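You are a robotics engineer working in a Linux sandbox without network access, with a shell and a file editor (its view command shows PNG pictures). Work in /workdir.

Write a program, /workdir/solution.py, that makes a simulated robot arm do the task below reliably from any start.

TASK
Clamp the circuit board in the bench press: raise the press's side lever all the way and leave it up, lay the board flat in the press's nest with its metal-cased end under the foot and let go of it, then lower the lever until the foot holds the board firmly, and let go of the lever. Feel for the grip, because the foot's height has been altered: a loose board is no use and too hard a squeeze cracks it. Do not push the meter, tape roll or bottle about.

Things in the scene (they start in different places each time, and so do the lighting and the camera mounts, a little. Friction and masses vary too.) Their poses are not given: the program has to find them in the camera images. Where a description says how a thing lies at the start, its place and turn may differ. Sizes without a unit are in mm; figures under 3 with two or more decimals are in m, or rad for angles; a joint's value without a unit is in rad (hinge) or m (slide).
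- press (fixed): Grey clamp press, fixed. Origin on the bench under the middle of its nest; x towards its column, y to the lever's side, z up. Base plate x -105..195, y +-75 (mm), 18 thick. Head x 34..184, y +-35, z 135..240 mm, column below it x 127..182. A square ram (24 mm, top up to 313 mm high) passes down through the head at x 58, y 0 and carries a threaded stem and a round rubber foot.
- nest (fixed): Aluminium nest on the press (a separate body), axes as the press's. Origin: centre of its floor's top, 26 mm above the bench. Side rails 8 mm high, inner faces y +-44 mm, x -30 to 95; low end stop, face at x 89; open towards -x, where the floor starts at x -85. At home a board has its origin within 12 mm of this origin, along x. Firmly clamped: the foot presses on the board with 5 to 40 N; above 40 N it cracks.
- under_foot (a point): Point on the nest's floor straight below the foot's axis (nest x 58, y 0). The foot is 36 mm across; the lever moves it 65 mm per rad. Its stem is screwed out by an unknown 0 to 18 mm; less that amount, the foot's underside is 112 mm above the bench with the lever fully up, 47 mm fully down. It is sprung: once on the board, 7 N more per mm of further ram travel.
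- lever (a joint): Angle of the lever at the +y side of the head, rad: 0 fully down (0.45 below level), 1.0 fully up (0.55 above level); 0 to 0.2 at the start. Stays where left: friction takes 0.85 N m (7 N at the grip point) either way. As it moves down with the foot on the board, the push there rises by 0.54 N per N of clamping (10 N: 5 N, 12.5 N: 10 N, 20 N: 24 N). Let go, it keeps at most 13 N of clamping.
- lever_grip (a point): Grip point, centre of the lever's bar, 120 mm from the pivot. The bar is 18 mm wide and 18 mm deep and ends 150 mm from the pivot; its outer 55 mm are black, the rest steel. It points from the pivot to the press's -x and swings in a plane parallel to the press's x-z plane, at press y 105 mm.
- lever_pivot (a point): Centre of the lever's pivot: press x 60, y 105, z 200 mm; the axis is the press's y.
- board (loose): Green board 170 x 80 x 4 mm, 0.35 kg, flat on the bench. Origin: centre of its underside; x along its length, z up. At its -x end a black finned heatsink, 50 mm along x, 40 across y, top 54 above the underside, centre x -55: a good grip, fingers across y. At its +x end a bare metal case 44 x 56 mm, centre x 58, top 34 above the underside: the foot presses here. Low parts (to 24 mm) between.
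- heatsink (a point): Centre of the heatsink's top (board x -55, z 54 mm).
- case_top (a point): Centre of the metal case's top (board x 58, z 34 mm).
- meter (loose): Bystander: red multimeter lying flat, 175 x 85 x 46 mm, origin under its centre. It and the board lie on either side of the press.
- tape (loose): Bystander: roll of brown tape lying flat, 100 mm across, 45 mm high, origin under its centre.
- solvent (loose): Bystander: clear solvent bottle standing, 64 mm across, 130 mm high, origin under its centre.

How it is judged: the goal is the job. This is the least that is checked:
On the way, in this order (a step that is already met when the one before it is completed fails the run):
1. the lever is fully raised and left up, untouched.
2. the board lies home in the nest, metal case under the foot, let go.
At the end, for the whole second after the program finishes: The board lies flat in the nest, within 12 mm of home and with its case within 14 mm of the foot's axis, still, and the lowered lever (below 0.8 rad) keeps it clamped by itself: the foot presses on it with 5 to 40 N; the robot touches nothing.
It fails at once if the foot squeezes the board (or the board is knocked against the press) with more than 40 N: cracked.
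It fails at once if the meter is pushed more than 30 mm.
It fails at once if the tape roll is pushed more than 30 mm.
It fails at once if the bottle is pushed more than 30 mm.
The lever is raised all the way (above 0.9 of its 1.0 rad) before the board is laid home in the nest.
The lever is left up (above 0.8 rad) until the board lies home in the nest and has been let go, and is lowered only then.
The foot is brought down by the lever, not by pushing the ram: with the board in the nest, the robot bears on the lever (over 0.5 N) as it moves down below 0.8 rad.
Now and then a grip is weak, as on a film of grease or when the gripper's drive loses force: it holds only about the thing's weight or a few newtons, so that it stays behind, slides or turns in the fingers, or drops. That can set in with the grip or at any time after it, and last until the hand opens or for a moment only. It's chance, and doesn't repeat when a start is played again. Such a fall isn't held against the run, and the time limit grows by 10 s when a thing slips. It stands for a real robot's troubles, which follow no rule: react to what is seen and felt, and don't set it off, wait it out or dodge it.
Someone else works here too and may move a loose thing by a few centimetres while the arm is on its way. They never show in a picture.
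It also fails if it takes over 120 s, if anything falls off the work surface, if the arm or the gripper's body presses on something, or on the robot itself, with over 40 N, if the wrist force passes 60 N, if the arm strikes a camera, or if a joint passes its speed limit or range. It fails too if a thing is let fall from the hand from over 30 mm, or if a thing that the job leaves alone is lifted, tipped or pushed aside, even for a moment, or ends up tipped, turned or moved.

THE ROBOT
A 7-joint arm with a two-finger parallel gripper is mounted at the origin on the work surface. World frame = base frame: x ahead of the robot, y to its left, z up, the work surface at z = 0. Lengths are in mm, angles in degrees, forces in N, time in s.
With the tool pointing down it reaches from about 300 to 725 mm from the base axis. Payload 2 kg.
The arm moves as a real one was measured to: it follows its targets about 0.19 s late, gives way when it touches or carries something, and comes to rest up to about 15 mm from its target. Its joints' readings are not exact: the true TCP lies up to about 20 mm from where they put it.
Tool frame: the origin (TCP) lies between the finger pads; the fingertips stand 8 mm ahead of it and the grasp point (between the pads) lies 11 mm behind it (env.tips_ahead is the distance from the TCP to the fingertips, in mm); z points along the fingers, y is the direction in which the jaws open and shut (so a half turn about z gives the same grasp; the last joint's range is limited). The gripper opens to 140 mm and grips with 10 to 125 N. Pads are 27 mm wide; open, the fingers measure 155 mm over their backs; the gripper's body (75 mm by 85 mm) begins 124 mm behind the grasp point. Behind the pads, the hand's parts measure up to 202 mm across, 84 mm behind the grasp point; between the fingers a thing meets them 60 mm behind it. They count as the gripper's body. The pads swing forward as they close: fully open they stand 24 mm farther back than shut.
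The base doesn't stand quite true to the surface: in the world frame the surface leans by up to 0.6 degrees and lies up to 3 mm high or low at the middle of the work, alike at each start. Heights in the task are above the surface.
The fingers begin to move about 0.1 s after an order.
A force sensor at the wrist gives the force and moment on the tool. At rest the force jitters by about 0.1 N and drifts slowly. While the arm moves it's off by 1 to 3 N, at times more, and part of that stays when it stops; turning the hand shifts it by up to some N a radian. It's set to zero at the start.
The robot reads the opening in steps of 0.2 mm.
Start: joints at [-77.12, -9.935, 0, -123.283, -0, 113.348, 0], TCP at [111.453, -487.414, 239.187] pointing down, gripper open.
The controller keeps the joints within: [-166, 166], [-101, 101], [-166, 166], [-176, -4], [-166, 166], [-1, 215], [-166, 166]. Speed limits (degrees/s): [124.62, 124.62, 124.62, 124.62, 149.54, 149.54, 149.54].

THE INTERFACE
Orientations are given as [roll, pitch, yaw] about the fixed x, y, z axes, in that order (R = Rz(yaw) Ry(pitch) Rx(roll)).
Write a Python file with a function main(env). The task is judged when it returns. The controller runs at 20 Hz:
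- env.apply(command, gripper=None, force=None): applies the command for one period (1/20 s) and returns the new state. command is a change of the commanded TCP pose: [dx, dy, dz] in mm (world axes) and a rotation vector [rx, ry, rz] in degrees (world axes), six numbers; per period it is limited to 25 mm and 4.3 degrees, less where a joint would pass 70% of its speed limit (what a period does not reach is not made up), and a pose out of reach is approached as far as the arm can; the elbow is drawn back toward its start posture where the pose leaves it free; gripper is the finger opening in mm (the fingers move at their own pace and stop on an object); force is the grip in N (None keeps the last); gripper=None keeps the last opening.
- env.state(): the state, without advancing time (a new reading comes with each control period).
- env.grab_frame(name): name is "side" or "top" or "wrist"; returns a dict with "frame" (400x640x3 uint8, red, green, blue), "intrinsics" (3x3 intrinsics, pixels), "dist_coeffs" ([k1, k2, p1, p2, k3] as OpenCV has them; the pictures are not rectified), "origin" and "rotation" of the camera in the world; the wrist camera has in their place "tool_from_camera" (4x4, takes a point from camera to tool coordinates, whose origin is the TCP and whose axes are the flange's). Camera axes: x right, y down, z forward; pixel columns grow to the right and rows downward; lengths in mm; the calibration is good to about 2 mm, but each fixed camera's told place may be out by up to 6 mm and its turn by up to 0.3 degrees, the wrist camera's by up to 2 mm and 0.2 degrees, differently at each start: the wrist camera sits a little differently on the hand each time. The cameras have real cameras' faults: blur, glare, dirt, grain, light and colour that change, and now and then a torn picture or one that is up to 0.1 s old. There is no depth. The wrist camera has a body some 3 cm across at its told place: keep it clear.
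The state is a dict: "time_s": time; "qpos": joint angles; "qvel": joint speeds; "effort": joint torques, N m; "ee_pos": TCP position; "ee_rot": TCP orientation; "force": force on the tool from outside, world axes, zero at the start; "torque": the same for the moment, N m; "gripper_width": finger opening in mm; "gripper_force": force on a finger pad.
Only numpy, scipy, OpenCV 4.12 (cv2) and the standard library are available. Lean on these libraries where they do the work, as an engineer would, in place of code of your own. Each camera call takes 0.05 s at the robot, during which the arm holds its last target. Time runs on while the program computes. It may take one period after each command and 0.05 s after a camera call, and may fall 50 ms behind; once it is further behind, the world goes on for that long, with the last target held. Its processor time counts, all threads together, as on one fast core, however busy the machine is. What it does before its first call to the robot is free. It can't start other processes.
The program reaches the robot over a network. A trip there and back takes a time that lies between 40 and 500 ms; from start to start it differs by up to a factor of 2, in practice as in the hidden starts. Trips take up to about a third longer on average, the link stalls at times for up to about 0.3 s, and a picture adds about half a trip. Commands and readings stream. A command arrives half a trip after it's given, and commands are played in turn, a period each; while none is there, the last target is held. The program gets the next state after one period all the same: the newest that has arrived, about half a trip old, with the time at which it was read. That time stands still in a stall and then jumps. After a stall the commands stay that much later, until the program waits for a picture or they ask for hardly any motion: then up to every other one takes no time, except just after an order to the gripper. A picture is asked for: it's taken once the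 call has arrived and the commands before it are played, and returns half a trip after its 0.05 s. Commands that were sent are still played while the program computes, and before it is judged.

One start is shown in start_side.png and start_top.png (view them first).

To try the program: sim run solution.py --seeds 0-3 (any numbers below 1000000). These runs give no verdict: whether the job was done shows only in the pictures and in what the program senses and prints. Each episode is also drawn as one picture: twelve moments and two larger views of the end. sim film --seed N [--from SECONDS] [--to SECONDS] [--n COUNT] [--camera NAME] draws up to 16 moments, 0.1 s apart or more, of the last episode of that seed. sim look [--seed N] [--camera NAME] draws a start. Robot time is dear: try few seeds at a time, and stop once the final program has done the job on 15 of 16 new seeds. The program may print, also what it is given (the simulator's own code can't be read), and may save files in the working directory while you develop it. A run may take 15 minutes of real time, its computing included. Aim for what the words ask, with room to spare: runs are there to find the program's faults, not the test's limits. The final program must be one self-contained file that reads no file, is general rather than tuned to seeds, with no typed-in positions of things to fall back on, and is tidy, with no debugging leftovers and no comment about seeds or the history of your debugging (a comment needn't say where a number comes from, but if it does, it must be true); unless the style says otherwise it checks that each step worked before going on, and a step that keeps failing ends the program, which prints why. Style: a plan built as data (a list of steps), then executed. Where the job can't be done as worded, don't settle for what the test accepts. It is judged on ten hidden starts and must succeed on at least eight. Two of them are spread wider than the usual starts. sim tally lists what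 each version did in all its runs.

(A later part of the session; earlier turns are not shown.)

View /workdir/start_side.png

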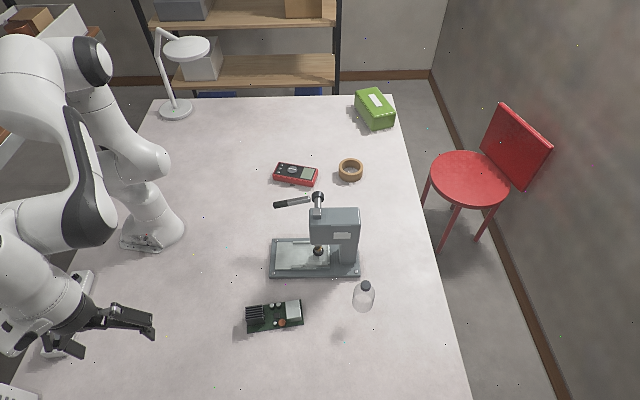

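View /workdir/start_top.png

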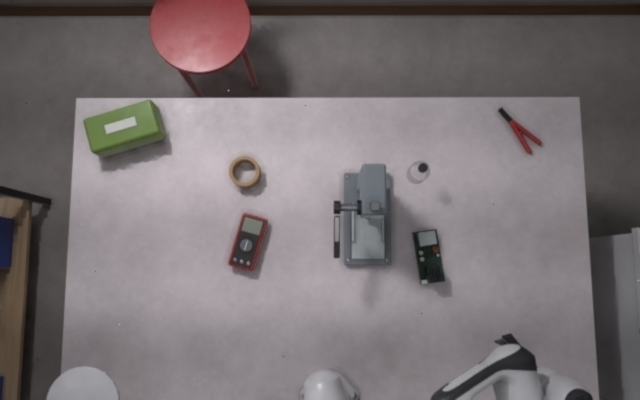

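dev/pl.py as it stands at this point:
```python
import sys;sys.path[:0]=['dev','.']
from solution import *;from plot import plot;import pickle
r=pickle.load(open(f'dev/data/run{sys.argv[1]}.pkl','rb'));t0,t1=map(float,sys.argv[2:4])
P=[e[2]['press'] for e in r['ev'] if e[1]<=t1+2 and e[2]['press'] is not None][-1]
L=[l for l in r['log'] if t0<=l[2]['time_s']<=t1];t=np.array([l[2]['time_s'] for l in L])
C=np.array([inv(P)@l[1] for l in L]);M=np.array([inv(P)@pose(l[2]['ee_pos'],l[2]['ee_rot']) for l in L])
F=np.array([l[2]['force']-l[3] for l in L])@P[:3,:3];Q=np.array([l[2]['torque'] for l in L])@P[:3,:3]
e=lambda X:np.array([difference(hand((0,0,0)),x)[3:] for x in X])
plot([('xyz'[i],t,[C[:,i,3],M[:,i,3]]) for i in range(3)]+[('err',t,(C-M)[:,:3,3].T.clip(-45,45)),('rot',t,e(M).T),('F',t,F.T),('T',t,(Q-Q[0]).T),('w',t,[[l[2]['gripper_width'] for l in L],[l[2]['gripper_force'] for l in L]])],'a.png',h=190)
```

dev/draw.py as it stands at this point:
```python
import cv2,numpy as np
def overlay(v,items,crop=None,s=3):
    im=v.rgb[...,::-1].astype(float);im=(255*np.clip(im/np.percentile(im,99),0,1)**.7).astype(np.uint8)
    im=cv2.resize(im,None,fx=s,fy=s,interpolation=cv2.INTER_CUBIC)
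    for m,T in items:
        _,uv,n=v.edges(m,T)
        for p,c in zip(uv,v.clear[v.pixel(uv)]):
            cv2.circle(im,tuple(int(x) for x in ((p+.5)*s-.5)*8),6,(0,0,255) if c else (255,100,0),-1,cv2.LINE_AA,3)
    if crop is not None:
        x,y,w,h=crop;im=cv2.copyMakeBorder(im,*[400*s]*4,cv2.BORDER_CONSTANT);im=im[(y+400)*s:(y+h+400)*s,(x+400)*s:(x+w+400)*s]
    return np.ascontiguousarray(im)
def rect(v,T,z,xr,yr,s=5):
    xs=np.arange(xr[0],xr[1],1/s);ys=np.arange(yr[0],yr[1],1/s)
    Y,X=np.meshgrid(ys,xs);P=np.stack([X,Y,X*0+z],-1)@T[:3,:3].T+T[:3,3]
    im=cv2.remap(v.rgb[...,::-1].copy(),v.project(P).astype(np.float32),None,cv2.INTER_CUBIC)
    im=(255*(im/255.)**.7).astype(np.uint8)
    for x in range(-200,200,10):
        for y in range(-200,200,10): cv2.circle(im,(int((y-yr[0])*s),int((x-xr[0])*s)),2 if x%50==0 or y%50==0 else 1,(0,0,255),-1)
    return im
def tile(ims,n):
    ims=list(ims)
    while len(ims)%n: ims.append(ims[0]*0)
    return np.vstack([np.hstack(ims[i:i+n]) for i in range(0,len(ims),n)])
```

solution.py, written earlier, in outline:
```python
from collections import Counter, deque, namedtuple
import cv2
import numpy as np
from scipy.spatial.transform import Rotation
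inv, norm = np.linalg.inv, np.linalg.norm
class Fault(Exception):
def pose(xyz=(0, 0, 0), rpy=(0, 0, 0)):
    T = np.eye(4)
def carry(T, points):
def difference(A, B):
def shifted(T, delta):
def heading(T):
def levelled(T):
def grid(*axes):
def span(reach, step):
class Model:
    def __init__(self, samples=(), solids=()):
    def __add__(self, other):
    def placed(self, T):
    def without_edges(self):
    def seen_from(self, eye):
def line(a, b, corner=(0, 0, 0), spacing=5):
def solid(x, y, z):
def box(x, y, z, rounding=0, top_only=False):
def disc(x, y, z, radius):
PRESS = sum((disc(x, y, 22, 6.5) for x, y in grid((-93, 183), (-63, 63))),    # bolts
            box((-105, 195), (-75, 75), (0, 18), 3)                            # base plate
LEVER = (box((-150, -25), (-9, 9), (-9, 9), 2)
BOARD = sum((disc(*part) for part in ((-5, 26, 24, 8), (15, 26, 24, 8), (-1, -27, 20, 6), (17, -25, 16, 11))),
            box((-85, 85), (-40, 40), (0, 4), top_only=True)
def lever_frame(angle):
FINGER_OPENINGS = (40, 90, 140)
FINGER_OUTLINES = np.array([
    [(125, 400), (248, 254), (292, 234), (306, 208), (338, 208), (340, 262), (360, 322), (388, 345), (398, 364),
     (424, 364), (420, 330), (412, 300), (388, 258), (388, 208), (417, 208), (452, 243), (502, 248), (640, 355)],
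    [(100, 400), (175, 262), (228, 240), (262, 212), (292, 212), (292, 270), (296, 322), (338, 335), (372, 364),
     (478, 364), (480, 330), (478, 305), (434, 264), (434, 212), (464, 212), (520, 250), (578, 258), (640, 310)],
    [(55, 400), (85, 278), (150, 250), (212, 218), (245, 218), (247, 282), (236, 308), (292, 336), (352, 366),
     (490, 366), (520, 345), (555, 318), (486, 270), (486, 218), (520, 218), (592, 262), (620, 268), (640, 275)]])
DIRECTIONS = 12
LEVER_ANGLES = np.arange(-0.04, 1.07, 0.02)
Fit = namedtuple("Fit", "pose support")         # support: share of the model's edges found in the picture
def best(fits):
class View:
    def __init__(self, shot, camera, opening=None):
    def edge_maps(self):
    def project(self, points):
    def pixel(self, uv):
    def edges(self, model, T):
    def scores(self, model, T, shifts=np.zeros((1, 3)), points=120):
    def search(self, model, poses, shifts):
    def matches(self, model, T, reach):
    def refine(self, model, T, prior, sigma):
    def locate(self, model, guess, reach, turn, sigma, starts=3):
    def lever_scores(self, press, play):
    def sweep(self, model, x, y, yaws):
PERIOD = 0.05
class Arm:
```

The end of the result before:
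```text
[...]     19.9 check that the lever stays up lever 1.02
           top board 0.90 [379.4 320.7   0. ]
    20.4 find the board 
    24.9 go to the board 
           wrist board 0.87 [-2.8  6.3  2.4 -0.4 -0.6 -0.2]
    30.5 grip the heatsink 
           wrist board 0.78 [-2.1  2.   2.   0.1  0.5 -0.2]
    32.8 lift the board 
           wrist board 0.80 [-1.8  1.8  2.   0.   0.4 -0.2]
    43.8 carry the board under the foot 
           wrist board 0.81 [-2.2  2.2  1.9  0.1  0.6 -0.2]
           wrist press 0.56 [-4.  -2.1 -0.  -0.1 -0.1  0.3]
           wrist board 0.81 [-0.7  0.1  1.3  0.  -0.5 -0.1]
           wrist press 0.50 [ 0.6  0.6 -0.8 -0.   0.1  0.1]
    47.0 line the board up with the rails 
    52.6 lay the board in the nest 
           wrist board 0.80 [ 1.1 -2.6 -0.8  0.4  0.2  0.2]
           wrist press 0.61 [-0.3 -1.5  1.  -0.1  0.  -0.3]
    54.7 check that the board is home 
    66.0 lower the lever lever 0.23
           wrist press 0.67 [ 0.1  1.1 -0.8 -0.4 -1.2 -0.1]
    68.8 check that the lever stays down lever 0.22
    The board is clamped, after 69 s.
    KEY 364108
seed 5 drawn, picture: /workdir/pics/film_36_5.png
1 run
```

```bash
cd /workdir; python3 dev/pl.py 5 24 55; cp a.png b.png; python3 dev/pl.py 5 55 69
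cat > dev/ov.py <<'E'
import sys;sys.path[:0]=['dev','.']
from solution import *;from draw import *;import pickle
def views(seed,key=''):
    r=pickle.load(open(f'dev/data/run{seed}.pkl','rb'));out=[]
    for i,(n,f,s,step) in enumerate(r['fr']):
        if n!='wrist' or not any(k in step for k in key.split(',')): continue
        v=View(f,pose(s['ee_pos'],s['ee_rot'])@f['tool_from_camera'],s['gripper_width'])
        fs=[x for x in r['fits'] if x['i']==i]
        im=overlay(v,[(Model(x['samples'],x['solids']),x['pose']) for x in fs],(215,110,260,260),2)
        cv2.putText(im,f'{seed} {s["time_s"]:.0f} {step[:18]} '+' '.join('%.2f'%x['support'] for x in fs),(4,16),0,.55,(255,0,0),2);out.append(im)
    return out
if __name__=='__main__':
    ims=sum((views(s,sys.argv[2] if len(sys.argv)>2 else '') for s in sys.argv[1].split(',')),[])
    cv2.imwrite('c.png',tile(ims[:16],4))
E
python3 dev/ov.py 5
```

View /workdir/pics/film_36_5.png

View /workdir/a.png

View /workdir/b.png

View /workdir/c.png

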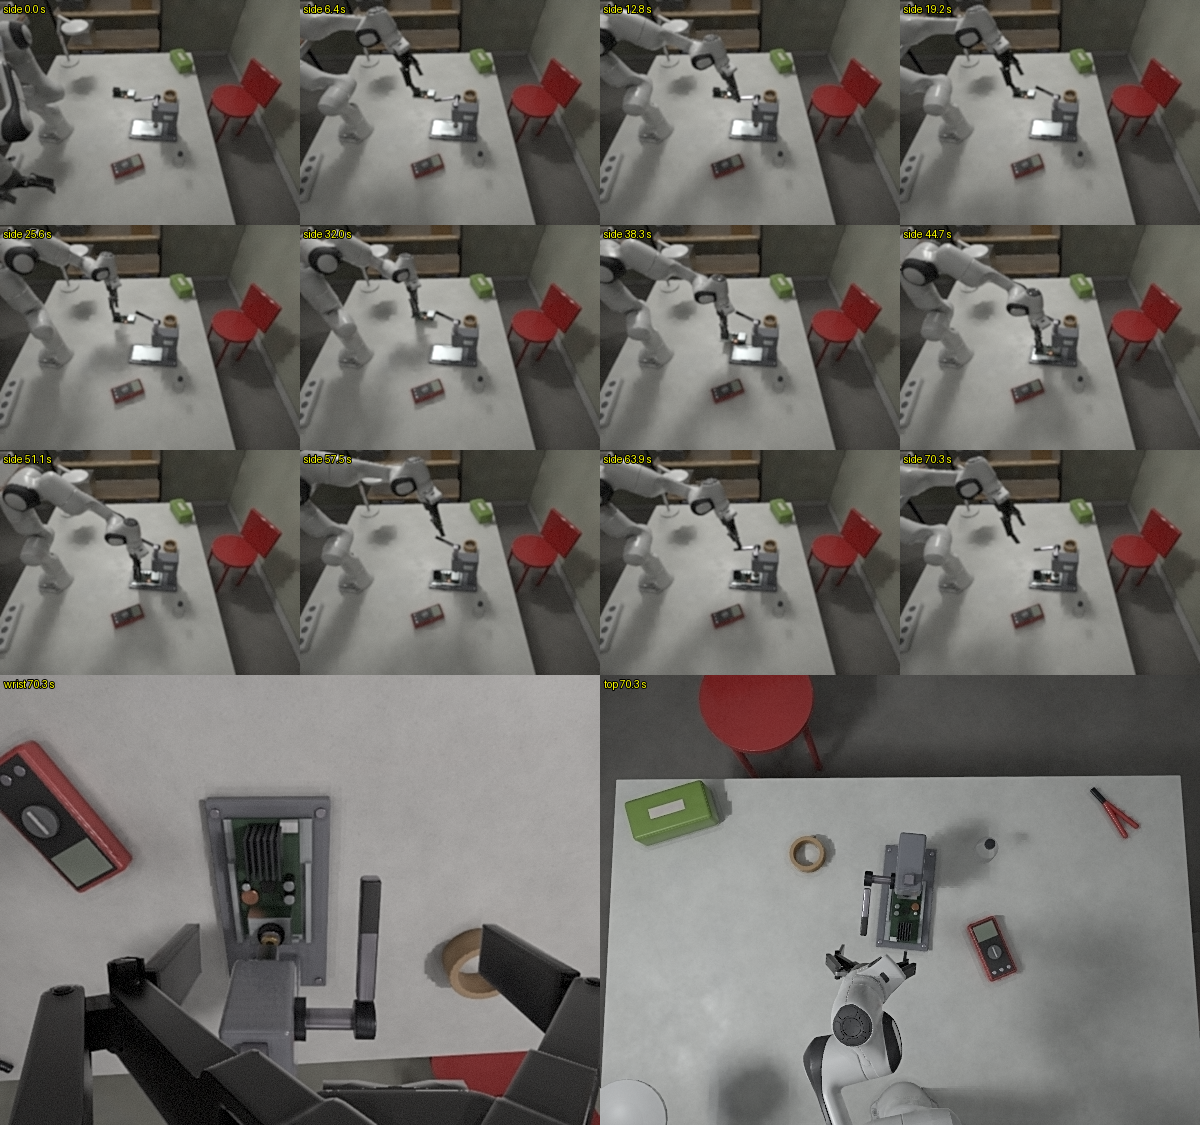

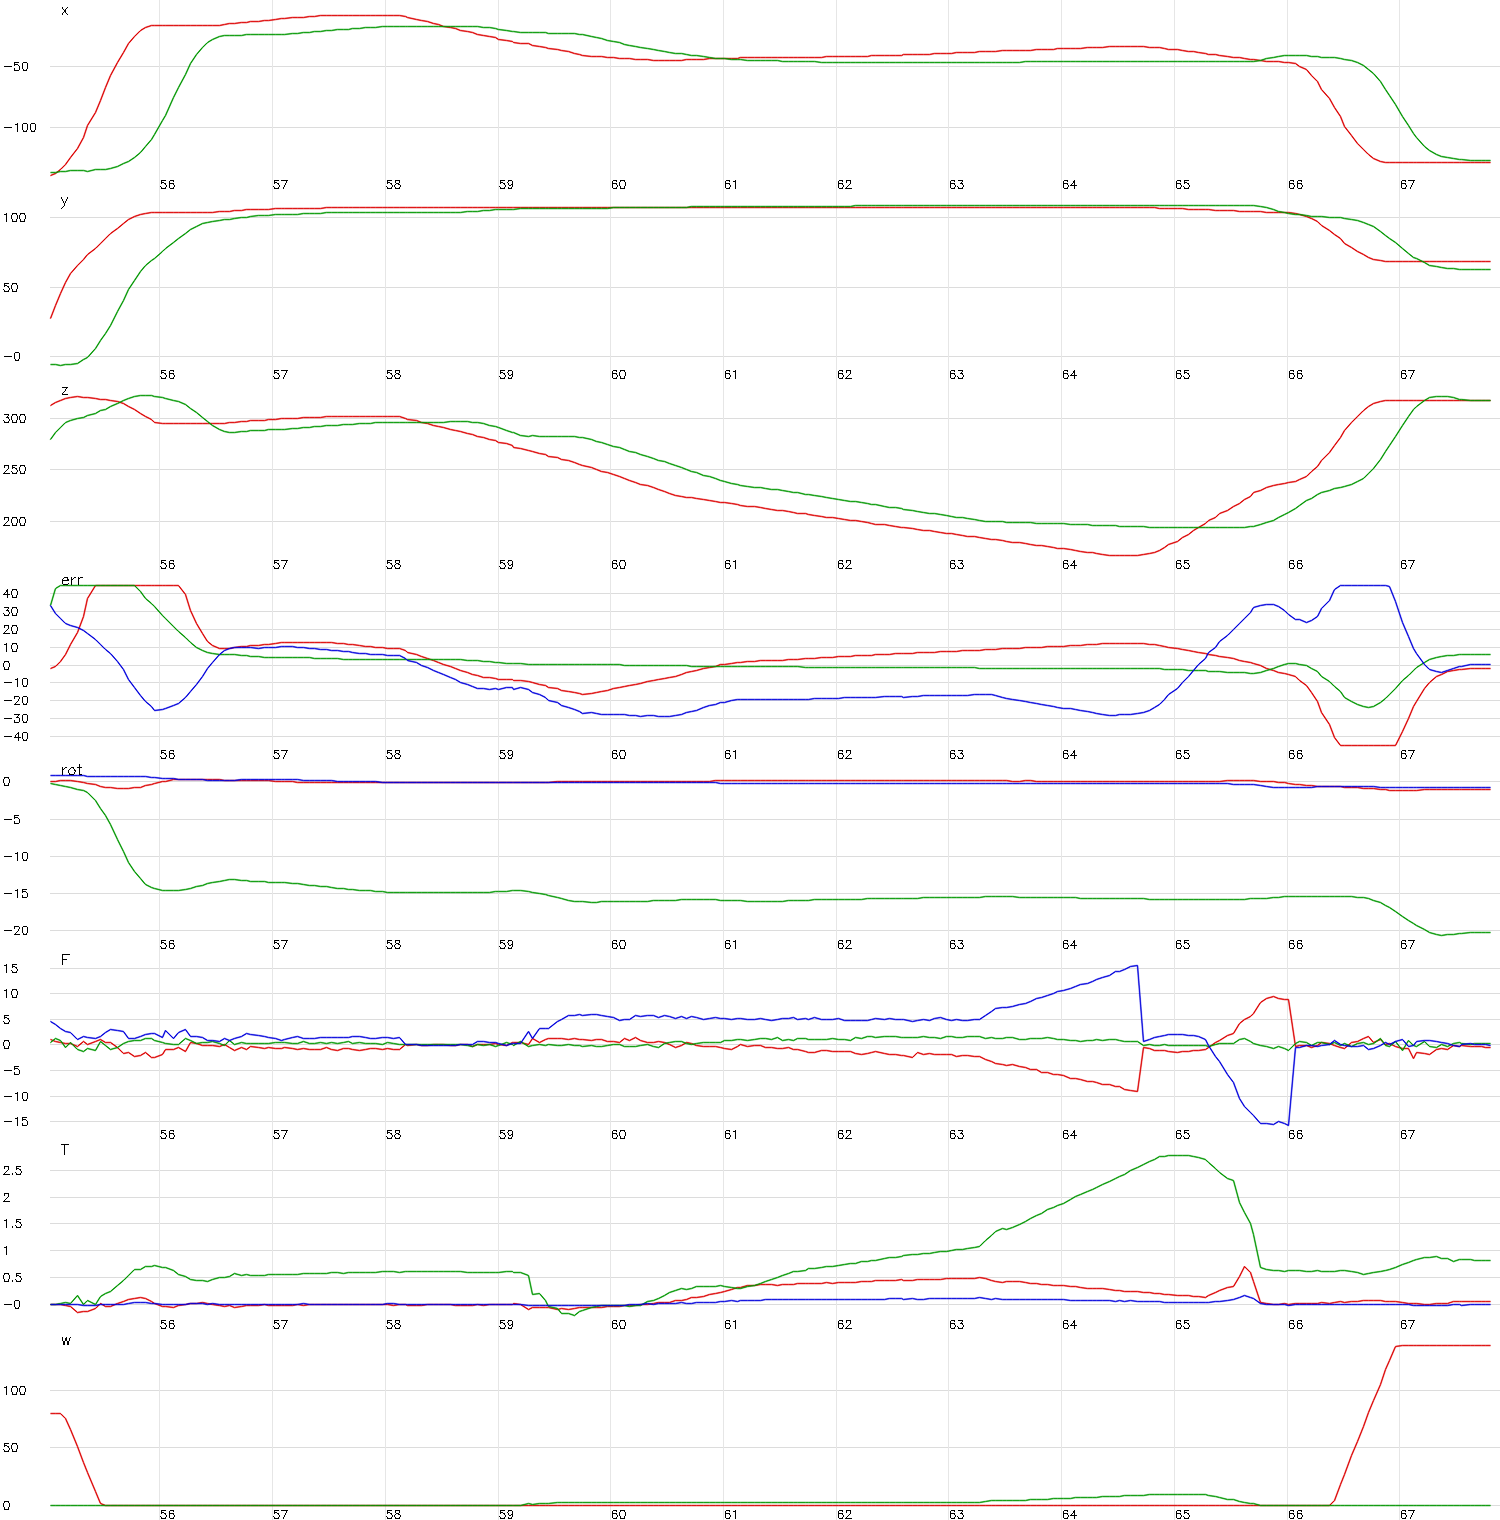

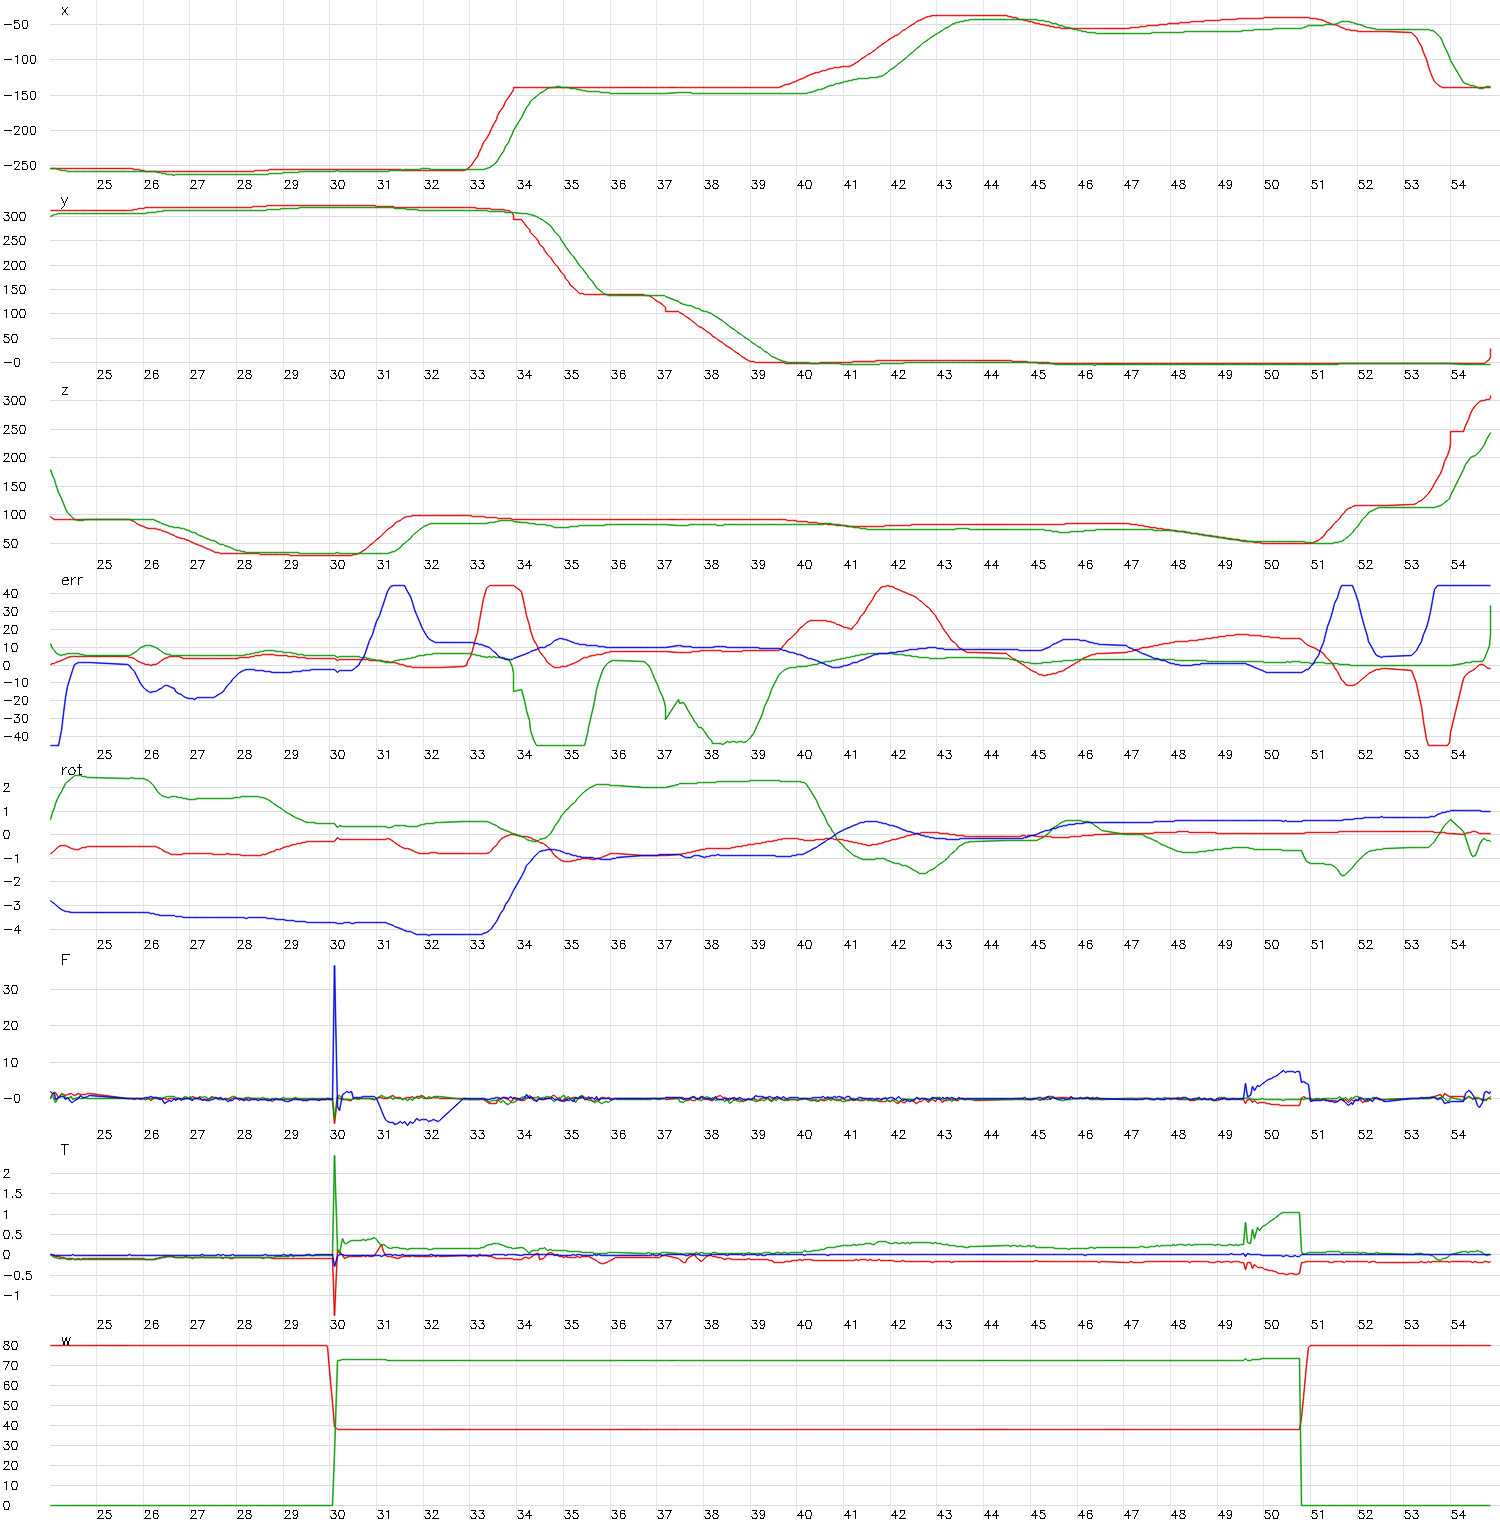

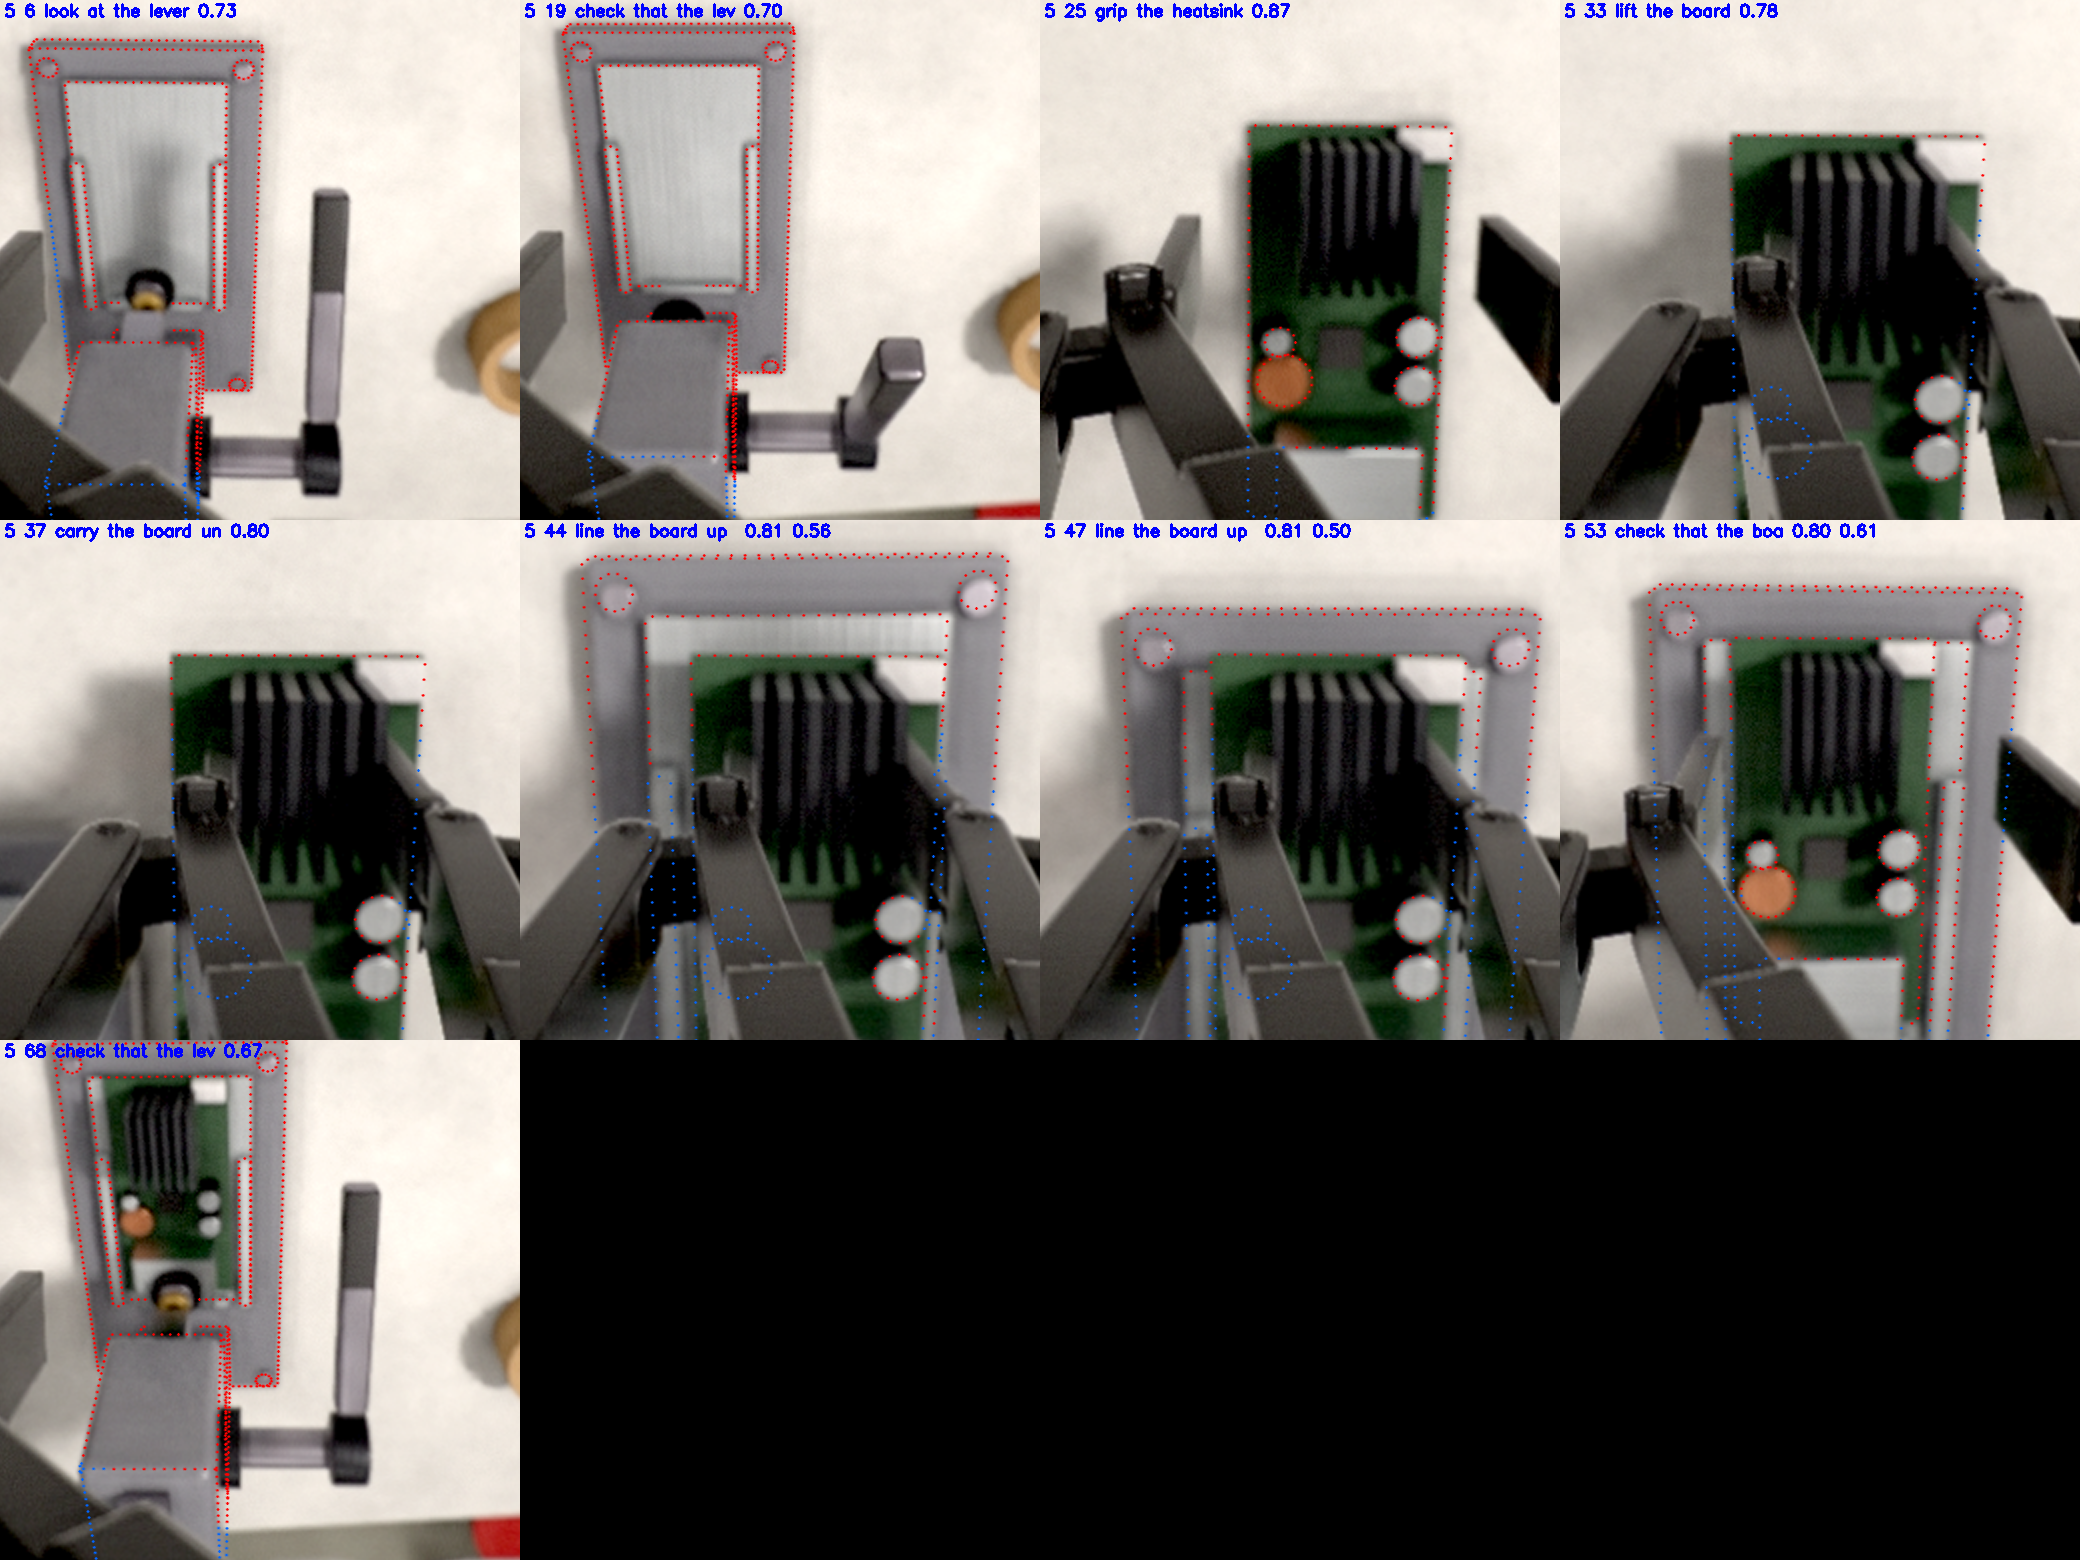

